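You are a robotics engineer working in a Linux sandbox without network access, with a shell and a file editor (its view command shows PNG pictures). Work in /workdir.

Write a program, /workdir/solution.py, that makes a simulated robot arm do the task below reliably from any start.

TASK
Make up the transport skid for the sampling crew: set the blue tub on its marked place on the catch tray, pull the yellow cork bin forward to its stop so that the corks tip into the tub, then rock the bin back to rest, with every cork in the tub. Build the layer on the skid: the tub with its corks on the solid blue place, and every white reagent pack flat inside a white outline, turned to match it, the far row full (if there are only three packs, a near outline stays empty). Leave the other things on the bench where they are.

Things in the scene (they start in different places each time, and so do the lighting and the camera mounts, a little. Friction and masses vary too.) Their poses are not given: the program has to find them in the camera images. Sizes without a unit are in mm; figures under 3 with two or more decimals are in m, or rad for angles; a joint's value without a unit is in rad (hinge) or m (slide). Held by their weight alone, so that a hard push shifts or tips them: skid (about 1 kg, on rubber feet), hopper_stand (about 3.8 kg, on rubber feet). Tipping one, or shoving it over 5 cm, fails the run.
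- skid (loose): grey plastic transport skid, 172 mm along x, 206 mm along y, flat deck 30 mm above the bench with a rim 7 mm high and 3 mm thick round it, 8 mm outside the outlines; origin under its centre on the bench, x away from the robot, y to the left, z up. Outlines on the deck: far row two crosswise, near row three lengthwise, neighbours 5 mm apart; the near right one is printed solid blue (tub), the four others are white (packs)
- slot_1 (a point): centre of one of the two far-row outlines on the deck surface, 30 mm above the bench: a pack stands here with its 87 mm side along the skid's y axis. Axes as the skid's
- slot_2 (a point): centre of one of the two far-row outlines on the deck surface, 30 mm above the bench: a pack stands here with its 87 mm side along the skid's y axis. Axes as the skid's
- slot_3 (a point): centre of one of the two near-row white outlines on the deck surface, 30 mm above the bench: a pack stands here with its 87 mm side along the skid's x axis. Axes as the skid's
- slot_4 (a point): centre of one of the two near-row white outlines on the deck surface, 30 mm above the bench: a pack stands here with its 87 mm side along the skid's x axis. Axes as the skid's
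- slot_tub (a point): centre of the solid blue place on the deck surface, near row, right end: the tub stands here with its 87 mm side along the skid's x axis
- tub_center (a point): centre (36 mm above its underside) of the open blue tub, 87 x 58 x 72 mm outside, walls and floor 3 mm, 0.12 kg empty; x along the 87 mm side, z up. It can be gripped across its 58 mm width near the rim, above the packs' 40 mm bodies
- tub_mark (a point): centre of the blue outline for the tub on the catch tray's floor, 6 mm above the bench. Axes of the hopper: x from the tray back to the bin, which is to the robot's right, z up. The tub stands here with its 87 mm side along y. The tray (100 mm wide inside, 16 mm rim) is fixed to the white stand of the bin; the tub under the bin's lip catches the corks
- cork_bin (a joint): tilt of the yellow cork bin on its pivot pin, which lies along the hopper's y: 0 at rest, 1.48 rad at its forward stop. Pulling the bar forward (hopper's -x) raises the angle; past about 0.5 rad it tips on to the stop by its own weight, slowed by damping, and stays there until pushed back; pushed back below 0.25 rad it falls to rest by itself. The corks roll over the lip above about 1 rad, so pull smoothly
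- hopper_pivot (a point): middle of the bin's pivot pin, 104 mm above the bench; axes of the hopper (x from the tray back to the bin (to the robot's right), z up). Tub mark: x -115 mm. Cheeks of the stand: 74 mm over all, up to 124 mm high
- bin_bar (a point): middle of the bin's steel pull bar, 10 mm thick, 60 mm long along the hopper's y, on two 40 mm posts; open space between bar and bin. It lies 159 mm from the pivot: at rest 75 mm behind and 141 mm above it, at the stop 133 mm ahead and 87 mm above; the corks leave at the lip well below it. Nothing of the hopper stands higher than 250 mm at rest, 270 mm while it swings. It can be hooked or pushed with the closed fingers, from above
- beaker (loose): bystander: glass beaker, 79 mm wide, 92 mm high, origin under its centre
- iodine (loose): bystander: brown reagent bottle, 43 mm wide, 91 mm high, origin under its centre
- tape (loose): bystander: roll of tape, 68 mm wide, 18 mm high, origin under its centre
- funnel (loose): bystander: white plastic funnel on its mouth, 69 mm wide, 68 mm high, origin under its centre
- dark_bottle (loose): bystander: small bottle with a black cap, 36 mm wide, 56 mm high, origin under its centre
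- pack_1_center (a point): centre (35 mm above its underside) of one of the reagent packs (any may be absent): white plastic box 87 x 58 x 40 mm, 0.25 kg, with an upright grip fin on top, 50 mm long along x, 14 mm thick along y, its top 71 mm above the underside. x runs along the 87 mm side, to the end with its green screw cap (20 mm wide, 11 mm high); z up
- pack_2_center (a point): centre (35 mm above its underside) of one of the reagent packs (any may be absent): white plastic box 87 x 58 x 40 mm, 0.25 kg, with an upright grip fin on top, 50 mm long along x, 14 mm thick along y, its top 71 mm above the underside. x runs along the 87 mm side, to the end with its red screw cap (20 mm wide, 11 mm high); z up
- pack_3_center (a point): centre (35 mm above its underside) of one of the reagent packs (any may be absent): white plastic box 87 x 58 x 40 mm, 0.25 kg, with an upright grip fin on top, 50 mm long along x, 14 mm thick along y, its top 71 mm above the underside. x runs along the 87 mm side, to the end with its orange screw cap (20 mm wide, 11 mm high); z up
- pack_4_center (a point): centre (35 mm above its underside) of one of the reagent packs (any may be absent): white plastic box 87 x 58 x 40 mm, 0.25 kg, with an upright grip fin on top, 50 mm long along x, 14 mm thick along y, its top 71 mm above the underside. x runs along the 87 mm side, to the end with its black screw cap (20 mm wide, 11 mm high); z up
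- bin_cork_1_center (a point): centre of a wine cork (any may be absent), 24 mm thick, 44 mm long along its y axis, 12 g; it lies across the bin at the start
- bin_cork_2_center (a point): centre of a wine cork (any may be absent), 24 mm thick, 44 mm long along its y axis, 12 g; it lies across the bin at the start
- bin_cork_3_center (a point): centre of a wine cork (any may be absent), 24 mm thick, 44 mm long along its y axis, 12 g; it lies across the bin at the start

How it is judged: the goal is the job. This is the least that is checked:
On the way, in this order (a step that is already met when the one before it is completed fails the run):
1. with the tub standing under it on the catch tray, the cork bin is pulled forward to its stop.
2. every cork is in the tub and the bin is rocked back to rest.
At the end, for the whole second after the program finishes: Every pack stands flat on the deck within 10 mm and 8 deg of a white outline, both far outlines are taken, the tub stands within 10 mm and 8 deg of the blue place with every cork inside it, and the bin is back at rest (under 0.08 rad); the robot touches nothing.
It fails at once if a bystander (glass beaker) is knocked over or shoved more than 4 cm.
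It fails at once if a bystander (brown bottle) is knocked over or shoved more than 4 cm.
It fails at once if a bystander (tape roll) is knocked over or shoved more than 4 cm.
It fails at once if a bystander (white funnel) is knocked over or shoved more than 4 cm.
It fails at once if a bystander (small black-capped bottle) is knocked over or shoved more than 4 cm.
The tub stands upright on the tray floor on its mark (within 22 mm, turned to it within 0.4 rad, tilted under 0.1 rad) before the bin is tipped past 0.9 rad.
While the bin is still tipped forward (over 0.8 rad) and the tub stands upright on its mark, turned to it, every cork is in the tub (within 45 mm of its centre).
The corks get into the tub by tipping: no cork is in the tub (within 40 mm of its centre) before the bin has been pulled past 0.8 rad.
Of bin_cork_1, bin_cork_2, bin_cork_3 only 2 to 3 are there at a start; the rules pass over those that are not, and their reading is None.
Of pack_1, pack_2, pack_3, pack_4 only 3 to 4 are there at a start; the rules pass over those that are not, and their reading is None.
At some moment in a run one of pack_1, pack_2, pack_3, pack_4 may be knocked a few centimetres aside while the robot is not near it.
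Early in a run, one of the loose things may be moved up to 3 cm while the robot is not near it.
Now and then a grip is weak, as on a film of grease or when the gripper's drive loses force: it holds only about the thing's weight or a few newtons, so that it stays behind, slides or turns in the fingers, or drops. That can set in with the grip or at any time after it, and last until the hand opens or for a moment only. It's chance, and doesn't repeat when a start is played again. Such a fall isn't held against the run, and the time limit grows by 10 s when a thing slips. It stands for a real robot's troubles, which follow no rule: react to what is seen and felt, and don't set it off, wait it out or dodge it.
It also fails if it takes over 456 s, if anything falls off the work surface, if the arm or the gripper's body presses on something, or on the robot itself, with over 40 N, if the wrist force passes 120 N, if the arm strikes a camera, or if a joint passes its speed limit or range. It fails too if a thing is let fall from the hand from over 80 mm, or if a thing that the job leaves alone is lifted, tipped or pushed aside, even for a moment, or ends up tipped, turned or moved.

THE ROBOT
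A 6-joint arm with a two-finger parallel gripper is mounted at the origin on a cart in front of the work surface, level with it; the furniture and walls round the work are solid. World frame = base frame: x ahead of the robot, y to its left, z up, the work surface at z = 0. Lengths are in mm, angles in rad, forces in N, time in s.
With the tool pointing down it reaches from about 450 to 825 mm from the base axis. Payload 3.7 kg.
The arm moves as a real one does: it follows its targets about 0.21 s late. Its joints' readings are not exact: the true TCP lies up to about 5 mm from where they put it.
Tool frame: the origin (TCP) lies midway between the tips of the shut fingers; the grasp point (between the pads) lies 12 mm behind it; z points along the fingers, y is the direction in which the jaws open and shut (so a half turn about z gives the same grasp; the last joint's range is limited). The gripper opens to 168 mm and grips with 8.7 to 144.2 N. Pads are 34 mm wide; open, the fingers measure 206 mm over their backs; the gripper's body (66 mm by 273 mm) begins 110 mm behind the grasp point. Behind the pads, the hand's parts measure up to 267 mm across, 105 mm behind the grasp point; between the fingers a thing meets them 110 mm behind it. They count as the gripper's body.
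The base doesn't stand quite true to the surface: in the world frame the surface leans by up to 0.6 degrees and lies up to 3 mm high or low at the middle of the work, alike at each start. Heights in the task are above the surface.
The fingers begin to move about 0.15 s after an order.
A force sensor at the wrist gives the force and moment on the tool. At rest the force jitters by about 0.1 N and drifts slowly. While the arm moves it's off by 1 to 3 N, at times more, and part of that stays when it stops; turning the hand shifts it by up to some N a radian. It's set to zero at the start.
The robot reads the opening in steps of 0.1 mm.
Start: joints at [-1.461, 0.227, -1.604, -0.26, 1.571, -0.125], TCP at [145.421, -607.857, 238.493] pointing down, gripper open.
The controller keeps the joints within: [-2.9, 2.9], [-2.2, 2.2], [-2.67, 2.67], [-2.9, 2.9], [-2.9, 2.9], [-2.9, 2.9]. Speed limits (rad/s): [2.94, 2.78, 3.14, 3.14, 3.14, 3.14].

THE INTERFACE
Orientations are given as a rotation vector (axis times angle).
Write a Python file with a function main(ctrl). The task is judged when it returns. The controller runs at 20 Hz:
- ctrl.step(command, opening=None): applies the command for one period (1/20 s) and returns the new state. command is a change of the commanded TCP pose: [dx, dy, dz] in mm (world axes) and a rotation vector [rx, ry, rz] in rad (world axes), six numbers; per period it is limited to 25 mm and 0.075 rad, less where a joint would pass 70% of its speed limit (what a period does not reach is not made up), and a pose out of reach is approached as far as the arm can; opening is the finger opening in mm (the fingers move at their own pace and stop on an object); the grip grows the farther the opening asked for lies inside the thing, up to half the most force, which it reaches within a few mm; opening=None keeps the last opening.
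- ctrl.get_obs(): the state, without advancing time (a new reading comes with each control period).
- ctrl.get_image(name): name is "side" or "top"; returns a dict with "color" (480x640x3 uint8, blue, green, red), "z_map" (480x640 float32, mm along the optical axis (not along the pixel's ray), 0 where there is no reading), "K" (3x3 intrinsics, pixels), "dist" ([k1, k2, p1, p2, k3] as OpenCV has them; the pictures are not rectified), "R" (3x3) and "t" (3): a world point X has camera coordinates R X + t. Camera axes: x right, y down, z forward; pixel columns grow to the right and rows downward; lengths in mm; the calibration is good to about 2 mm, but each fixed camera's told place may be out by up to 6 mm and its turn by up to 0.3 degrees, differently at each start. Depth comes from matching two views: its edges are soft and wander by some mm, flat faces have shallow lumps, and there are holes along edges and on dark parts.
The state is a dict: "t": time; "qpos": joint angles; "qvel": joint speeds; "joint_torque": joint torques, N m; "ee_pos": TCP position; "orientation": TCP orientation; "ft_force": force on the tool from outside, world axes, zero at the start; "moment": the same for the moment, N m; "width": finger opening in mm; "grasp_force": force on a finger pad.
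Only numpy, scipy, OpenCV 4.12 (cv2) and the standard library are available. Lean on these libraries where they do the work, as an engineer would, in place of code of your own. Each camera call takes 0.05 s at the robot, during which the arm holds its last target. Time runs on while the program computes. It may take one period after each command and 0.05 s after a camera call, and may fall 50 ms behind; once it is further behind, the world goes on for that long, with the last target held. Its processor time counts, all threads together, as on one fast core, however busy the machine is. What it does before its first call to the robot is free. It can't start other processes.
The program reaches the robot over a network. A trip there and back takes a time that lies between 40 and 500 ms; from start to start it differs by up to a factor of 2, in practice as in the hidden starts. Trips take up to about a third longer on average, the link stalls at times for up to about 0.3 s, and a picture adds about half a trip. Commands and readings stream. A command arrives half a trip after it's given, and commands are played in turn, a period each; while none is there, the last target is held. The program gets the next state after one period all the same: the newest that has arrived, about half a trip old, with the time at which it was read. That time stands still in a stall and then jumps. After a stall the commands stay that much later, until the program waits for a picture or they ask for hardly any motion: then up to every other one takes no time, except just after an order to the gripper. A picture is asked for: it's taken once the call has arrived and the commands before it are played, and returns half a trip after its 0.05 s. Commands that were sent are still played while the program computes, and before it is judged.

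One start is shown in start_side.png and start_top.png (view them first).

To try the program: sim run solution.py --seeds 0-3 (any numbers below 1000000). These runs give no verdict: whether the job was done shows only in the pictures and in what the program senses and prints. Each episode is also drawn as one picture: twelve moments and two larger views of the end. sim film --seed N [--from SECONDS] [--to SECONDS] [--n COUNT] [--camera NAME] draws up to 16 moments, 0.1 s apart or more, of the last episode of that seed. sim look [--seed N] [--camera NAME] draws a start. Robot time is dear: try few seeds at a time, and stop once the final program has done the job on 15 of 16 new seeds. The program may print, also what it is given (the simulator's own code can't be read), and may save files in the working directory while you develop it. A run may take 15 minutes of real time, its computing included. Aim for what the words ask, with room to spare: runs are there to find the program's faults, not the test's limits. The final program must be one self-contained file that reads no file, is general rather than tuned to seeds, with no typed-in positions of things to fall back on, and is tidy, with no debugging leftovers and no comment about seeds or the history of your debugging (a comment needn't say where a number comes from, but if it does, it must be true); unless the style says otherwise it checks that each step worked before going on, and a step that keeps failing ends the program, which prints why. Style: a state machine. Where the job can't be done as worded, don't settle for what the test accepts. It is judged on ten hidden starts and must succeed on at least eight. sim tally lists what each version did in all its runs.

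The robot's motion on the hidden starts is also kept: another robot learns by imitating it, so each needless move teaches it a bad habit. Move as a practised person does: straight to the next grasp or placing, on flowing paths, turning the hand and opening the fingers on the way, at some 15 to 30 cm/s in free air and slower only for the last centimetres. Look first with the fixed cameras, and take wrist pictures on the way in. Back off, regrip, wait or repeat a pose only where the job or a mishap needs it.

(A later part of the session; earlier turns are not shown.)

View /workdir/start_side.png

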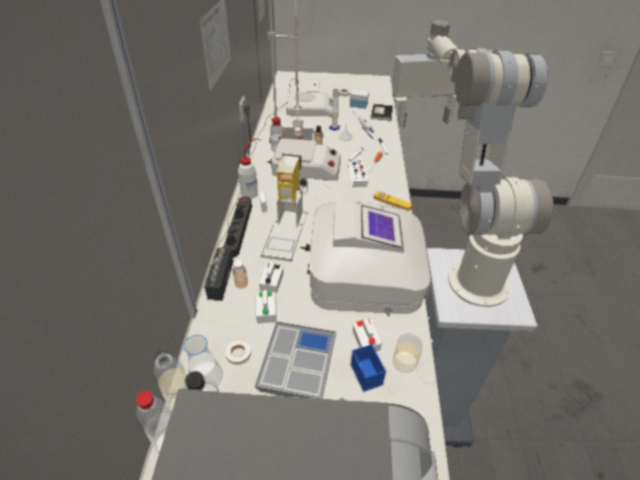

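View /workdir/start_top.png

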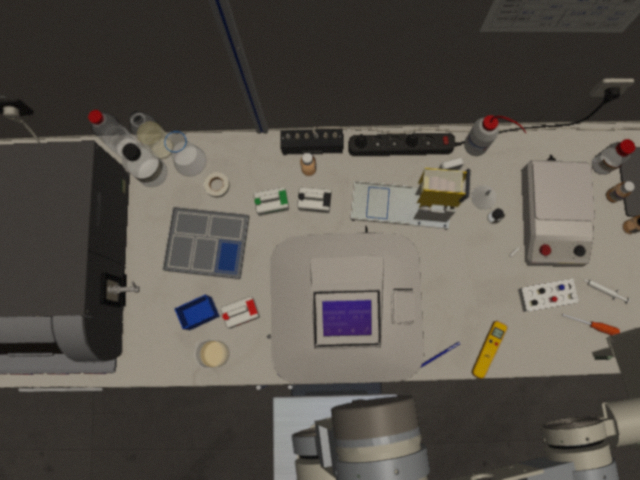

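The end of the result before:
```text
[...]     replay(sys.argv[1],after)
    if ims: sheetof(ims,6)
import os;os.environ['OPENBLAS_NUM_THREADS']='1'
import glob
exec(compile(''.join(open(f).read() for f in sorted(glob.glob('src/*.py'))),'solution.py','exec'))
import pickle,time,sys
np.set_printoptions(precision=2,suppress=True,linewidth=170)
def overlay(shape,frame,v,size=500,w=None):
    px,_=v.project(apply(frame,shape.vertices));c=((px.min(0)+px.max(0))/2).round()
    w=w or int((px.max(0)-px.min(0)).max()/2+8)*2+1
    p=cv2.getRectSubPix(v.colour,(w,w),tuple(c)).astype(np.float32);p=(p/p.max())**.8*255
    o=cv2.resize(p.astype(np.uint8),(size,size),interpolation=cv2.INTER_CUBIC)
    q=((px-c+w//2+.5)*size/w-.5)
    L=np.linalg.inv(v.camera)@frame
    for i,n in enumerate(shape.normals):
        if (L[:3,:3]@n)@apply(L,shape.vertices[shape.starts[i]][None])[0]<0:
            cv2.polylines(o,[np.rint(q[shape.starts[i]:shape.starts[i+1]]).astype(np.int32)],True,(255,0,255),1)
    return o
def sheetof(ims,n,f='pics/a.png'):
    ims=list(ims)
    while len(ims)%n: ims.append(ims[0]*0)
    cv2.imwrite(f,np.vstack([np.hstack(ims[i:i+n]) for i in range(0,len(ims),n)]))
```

View /workdir/start_side.png

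```bash
cd /workdir && cat last.txt; python3 replay.py 4 tub; ls data pics | head -60
```

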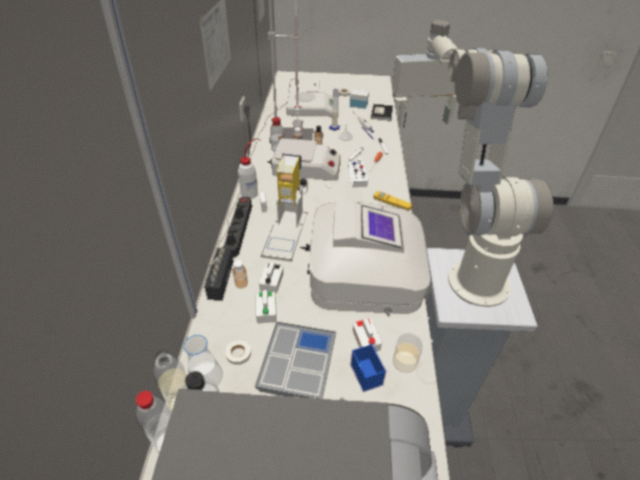

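```text
seed 4: ran (74.95 s, 2.8 s of it while the program computed)
  peaks (forces smoothed over 0.04 s; joint_speed as a share of its limit): {'wrist_N': 28.32, 'joint_speed': 0.41}
  printed:
    4.0 taking the tub to the tray at [ 523.4 -322.5   -0. ] yaw 90 tilt 0 grip w87 cost 0.0 open 123/101
       bin angle 1.51
       bin angle 0.03
    25.9 taking the red pack to the skid at [659.4  60.5  -0. ] yaw 95 tilt 0 grip w14 cost 0.5 open 74/28
    35.1 taking the orange pack to the skid at [665.6 161.2  -0. ] yaw 101 tilt 0 grip w14 cost 0.0 open 74/28
    43.6 taking the green pack to the skid at [367.5 234.1  -0. ] yaw 75 tilt 0 grip w14 cost 0.0 open 74/28
    53.1 taking the black pack to the skid at [366.5 349.   -0. ] yaw 104 tilt 0 grip w14 cost 0.0 open 74/19
    59.4 taking the tub to the skid at [ 666.5 -131.4    6. ] yaw 168 tilt 0 grip w87 cost 0.0 open 123/92
    Trouble with taking the stray cork to the tub: there is no room for the hand.
    Trouble with taking the stray cork to the tub: there is no room for the hand.
    Trouble with taking the stray cork to the tub: there is no room for the hand.
    Trouble with taking the stray cork to the tub: there is no room for the hand.
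    Trouble with taking the stray cork to the tub: there is no room for the hand.
    Trouble with taking the stray cork to the tub: there is no room for the hand.
    Stopped: taking the stray cork to the tub keeps failing.
       END green pack [-31.5  63. ] [-1.2  0.5 -0. ] 0.6 deg True
       END red pack [46. 46.] [-0.2  0.3  0. ] 1.3 deg True
       END orange pack [ 46. -46.] [-0.1  0.1 -0. ] 0.1 deg True
       END black pack [-31.5   0. ] [-0.  0.  0.] 0.0 deg True
       END tub [-31.5 -63. ] [-0.  0.  0.] 0.0 deg True
       peaks approach 13@50 pick 17@60 check_grip 9@7 carry 12@55 pull 27@20 rock_back 28@20
    t=73.1 pictures tstststststststtsssss LOG data/run_543602.pkl
seed 5: ran (87.55 s, 2.24 s of it while the program computed)
  peaks (forces smoothed over 0.04 s; joint_speed as a share of its limit): {'wrist_N': 35.75, 'joint_speed': 0.41}
  printed:
    4.6 taking the orange pack to the skid at [ 528.5 -339.7   -0. ] yaw 80 tilt 0 grip w14 cost 0.7 open 74/28
    14.2 taking the tub to the tray at [657.1 178.   -0. ] yaw 111 tilt 0 grip w87 cost 0.0 open 123/101
       bin angle 1.48
       bin angle -0.00
    36.1 taking the black pack to the skid at [657.9  40.6  -0. ] yaw 107 tilt 0 grip w14 cost 1.2 open 74/28
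    Trouble with taking the black pack to the skid: it slipped from the fingers.
       tint 17.0
    40.1 taking the black pack to the skid at [655.3  40.8  -0. ] yaw 107 tilt 0 grip w14 cost 1.2 open 74/28
    49.6 taking the green pack to the skid at [374.2 233.7  -0. ] yaw 63 tilt 0 grip w14 cost 0.0 open 74/28
       tint 17.4
    61.8 taking the black pack to the skid at [605.6 272.7  30. ] yaw 84 tilt 0 grip w14 cost 0.0 open 74/28
    67.5 taking the red pack to the skid at [363.8 349.9  -0. ] yaw 86 tilt 0 grip w14 cost 0.0 open 74/19
       tint 16.9
    74.0 taking the tub to the skid at [ 663.7 -123.1    6. ] yaw 166 tilt 0 grip w87 cost 0.0 open 123/92
       tint 17.5
    The skid is made up.
       END green pack [-31.5  63. ] [-6.  -0.3 -0. ] 0.3 deg True
       END red pack [-31.5   0. ] [-2.5 -0.5  0. ] 0.0 deg True
       END orange pack [46. 46.] [-3.7 -1.5  0. ] 1.1 deg True
       END black pack [ 46. -46.] [ 0. -1.  0.] 0.0 deg True
       END tub [-31.5 -63. ] [0.1 0.7 0. ] 0.2 deg True
       peaks pick 12@74 check_grip 8@18 carry 13@52 take_bar 8@26 pull 35@30 rock_back 36@30 shift 8@64
    t=85.8 pictures tsttstststtstsssttt LOG data/run_531275.pkl
seed 6: ran (32.97 s, 1.3 s of it while the program computed)
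  peaks (forces smoothed over 0.04 s; joint_speed as a share of its limit): {'wrist_N': 7.74, 'joint_speed': 0.2}
  printed:
    3.9 taking the tub to the tray at [ 527.7 -330.2   -0. ] yaw 92 tilt 0 grip w87 cost 0.0 open 123/101
    Trouble with taking the tub to the tray: it slipped from the fingers.
    9.3 taking the tub to the tray at [507.4 239.6  30. ] yaw 175 tilt 0 grip w87 cost 0.0 open 123/101
    Trouble with taking the tub to the tray: the fingers did not close on it.
    15.0 taking the tub to the tray at [496.1 186.3  30. ] yaw 159 tilt 0 grip w87 cost 0.0 open 123/101
    Trouble with taking the tub to the tray: the fingers did not close on it.
    19.3 taking the tub to the tray at [499.4 178.6  30. ] yaw 159 tilt 0 grip w87 cost 0.0 open 123/101
    Trouble with taking the tub to the tray: the fingers did not close on it.
    23.6 taking the tub to the tray at [499.4 178.6  30. ] yaw 159 tilt 0 grip w87 cost 0.0 open 123/101
    Trouble with taking the tub to the tray: the fingers did not close on it.
    27.9 taking the tub to the tray at [499.4 178.6  30. ] yaw 159 tilt 0 grip w87 cost 0.0 open 123/101
    Trouble with taking the tub to the tray: the fingers did not close on it.
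    Stopped: taking the tub to the tray keeps failing.
       END green pack [-31.5  63. ] [-150.9    0.9  -30. ] 87.9 deg False
       END red pack [ 46. -46.] [  92.3 -100.7  -30. ] 24.7 deg False
       END orange pack [ 46. -46.] [  83.5 -219.7  -30. ] -9.0 deg False
       END black pack [-31.5 -63. ] [-158.4  -27.1  -30. ] -66.2 deg False
       END tub [-31.5 -63. ] [-14.1 -80.9  -0. ] -18.2 deg False
       peaks carry 8@7
    t=31.3 pictures tststssss LOG data/run_513361.pkl
seed 7: ran (75.65 s, 1.79 s of it while the program computed)
  peaks (forces smoothed over 0.04 s; joint_speed as a share of its limit): {'wrist_N': 40.14, 'joint_speed': 0.47}
  printed:
    6.5 taking the red pack to the skid at [673.   37.5  -0. ] yaw 73 tilt 0 grip w14 cost 0.5 open 50/28
    13.7 taking the tub to the tray at [680.7 160.9   0. ] yaw -90 tilt 0 grip w87 cost 0.5 open 123/101
       bin angle 1.43
       tint 19.9
       bin angle -0.02
    37.2 taking the red pack to the skid at [564.5 359.   30. ] yaw 87 tilt 0 grip w14 cost 0.0 open 74/28
       tint 20.5
    45.4 taking the black pack to the skid at [366.5 234.1  -0. ] yaw 111 tilt 0 grip w14 cost 0.0 open 74/28
       tint 20.4
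    54.8 taking the green pack to the skid at [367.1 350.6  -0. ] yaw 90 tilt 0 grip w14 cost 0.0 open 38/28
       tint 20.0
    62.1 taking the tub to the skid at [ 649.4 -104.3    6. ] yaw -3 tilt 0 grip w87 cost 0.5 open 123/92
       tint 20.1
       tint 20.2
    The skid is made up.
       END green pack [-31.5   0. ] [0. 0. 0.] 0.0 deg True
       END red pack [46. 46.] [-0.5 -1.9  0. ] 0.4 deg True
       END black pack [ 46. -46.] [ 0.  -3.2  0. ] -0.0 deg True
       END tub [-31.5 -63. ] [ 0.4 -0.7  0. ] 0.1 deg True
       peaks approach 21@52 check_grip 7@17 carry 13@47 take_bar 14@26 pull 40@30 rock_back 41@30
    t=73.9 pictures tsststststststtt LOG data/run_513064.pkl
seed 4 drawn, picture: /workdir/pics/film_22_4.png
seed 5 drawn, picture: /workdir/pics/film_22_5.png
seed 6 drawn, picture: /workdir/pics/film_22_6.png
seed 7 drawn, picture: /workdir/pics/film_22_7.png
4 run
4.0 taking the tub to the tray ['top'] ski* 558.5 320.4 -8.8 | hop* 669.4 -126.0 -102.0 | tub* 523.5 -322.4 89.7 | gre* 367.5 230.1 74.1 | red* 658.9 59.2 94.6 | ora* 666.4 158.4 100.0 | bla* 367.4 345.5 105.0
11.3 taking the tub to the tray ['side'] ski* 558.5 321.9 -8.8 | hop? 669.4 -126.0 -102.0 | tub? 669.4 -126.0 168.0 | gre* 367.4 232.7 74.4 | red* 658.9 59.2 94.6 | ora* 665.7 160.2 100.9 | bla* 366.1 347.8 104.4
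16.1 tipping the bin ['top'] ski* 559.1 321.7 -8.8 | hop? 669.4 -126.0 -102.0 | tub* 666.7 -131.6 168.4 | gre* 368.1 231.5 74.1 | red* 659.4 60.3 94.7 | ora* 667.0 159.7 100.0 | bla* 368.1 346.9 105.0
19.5 tipping the bin ['side'] ski* 558.6 322.4 -8.8 | hop? 669.4 -126.0 -102.0 | tub? 666.7 -131.6 168.4 | gre* 367.5 233.2 74.3 | red* 659.4 60.3 94.7 | ora* 665.8 160.8 101.0 | bla* 366.2 348.3 104.4
   bin angle 1.51
22.4 tipping the bin ['top'] ski* 559.1 321.9 -8.8 | hop? 669.4 -126.0 -102.0 | tub* 667.0 -131.4 168.4 | gre* 367.9 231.6 74.0 | red* 659.4 60.4 94.6 | ora* 667.0 159.8 100.0 | bla* 368.0 347.0 105.0
   bin angle 0.02
25.9 taking the red pack to the skid ['side'] ski* 558.6 322.6 -8.8 | hop? 669.4 -126.0 -102.0 | tub? 667.0 -131.4 168.4 | gre* 367.5 233.5 74.4 | red* 659.4 60.4 94.6 | ora* 665.7 161.2 100.8 | bla* 366.2 348.6 104.4
31.4 taking the red pack to the skid ['top'] ski? 558.6 322.6 -8.8 | hop? 669.4 -126.0 -102.0 | tub* 666.9 -131.4 168.5 | gre? 367.5 233.5 74.4 | red? 611.1 361.1 81.2 | ora* 666.8 159.9 100.0 | bla* 366.2 348.6 104.4
35.1 taking the orange pack to the skid ['side'] ski* 558.5 322.9 -8.8 | hop? 669.4 -126.0 -102.0 | tub? 666.9 -131.4 168.5 | gre* 367.4 233.8 74.6 | red* 610.5 361.7 82.1 | ora* 665.7 161.1 100.5 | bla* 366.0 348.8 104.4
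39.8 taking the orange pack to the skid ['top'] ski? 558.5 322.9 -8.8 | hop? 669.4 -126.0 -102.0 | tub* 666.8 -131.5 168.5 | gre? 367.4 233.8 74.6 | red? 610.5 361.7 82.1 | ora? 597.0 270.4 81.2 | bla* 367.9 347.3 105.0
43.6 taking the green pack to the skid ['side'] ski* 558.7 322.9 -8.9 | hop? 669.4 -126.0 -102.0 | tub* 666.8 -131.5 168.5 | gre* 367.5 234.0 74.6 | red* 610.8 361.6 82.3 | ora* 597.0 270.4 81.2 | bla* 366.5 349.0 104.3
49.0 taking the green pack to the skid ['top'] ski? 558.7 322.9 -8.9 | hop? 669.4 -126.0 -102.0 | tub* 666.7 -131.3 168.4 | gre? 536.8 390.1 -8.9 | red? 610.8 361.6 82.3 | ora* 597.0 270.4 81.2 | bla? 366.5 349.0 104.3
53.1 taking the black pack to the skid ['side'] ski? 558.7 322.9 -8.9 | hop? 669.4 -126.0 -102.0 | tub* 666.7 -131.3 168.4 | gre* 536.2 390.5 -8.5 | red* 610.9 361.3 82.5 | ora* 597.0 270.4 81.2 | bla* 366.5 348.9 104.4
58.4 taking the black pack to the skid ['top'] ski? 558.7 322.9 -8.9 | hop? 669.4 -126.0 -102.0 | tub* 666.5 -131.5 168.4 | gre? 536.2 390.5 -8.5 | red? 610.9 361.3 82.5 | ora? 597.0 270.4 81.2 | bla? 527.6 327.8 171.1
67.6 taking the tub to the skid ['top'] ski? 558.7 322.9 -8.9 | hop* 669.7 -125.0 -102.0 | tub? 517.8 265.5 171.1 | gre? 536.2 390.5 -8.5 | red? 610.9 361.3 82.5 | ora? 597.0 270.4 81.2 | bla? 527.6 327.8 171.1
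Trouble with taking the stray cork to the tub: there is no room for the hand.
69.2 taking the stray cork to the tub ['side'] ski? 558.7 322.9 -8.9 | hop? 669.7 -125.0 -102.0 | tub* 517.8 265.5 171.1 | gre* 536.1 390.4 -8.3 | red* 611.0 361.4 82.4 | ora* 597.0 270.4 81.2 | bla* 527.6 327.8 171.1
Trouble with taking the stray cork to the tub: there is no room for the hand.
70.2 taking the stray cork to the tub ['side'] ski? 558.7 322.9 -8.9 | hop? 669.7 -125.0 -102.0 | tub* 517.8 265.5 171.1 | gre* 536.1 390.5 -8.3 | red* 611.0 361.4 82.4 | ora* 597.0 270.4 81.2 | bla* 527.6 327.8 171.1
Trouble with taking the stray cork to the tub: there is no room for the hand.
71.2 taking the stray cork to the tub ['side'] ski? 558.7 322.9 -8.9 | hop? 669.7 -125.0 -102.0 | tub* 517.8 265.5 171.1 | gre* 536.2 390.7 -8.3 | red* 611.0 361.6 82.4 | ora* 597.0 270.4 81.2 | bla* 527.6 327.8 171.1
Trouble with taking the stray cork to the tub: there is no room for the hand.
72.2 taking the stray cork to the tub ['side'] ski? 558.7 322.9 -8.9 | hop? 669.7 -125.0 -102.0 | tub* 517.8 265.5 171.1 | gre* 536.2 390.7 -8.4 | red* 611.1 361.6 82.4 | ora* 597.0 270.4 81.2 | bla* 527.6 327.8 171.1
Trouble with taking the stray cork to the tub: there is no room for the hand.
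73.1 taking the stray cork to the tub ['side'] ski? 558.7 322.9 -8.9 | hop? 669.7 -125.0 -102.0 | tub* 517.8 265.5 171.1 | gre* 536.2 390.7 -8.3 | red* 611.1 361.6 82.4 | ora* 597.0 270.4 81.2 | bla* 527.6 327.8 171.1
Trouble with taking the stray cork to the tub: there is no room for the hand.
Stopped: taking the stray cork to the tub keeps failing.
data:
cases.pkl
ex1.pkl
poses.pkl
r0.pkl
r1.pkl
r2.pkl
r3.pkl
r4.pkl
r5.pkl
r6.pkl
r7.pkl
s0.pkl
s1.pkl
s2.pkl
s3.pkl
s4.pkl
s5.pkl
s6.pkl
s7.pkl

pics:
a.png
b.png
c.png
film_10_1.png
film_14_0.png
film_14_1.png
film_14_2.png
film_14_3.png
film_18_0.png
film_18_1.png
film_18_2.png
film_18_3.png
film_22_4.png
film_22_5.png
film_22_6.png
film_22_7.png
film_9_1.png
look_2.png
part_0_4.png
part_1_4.png
```

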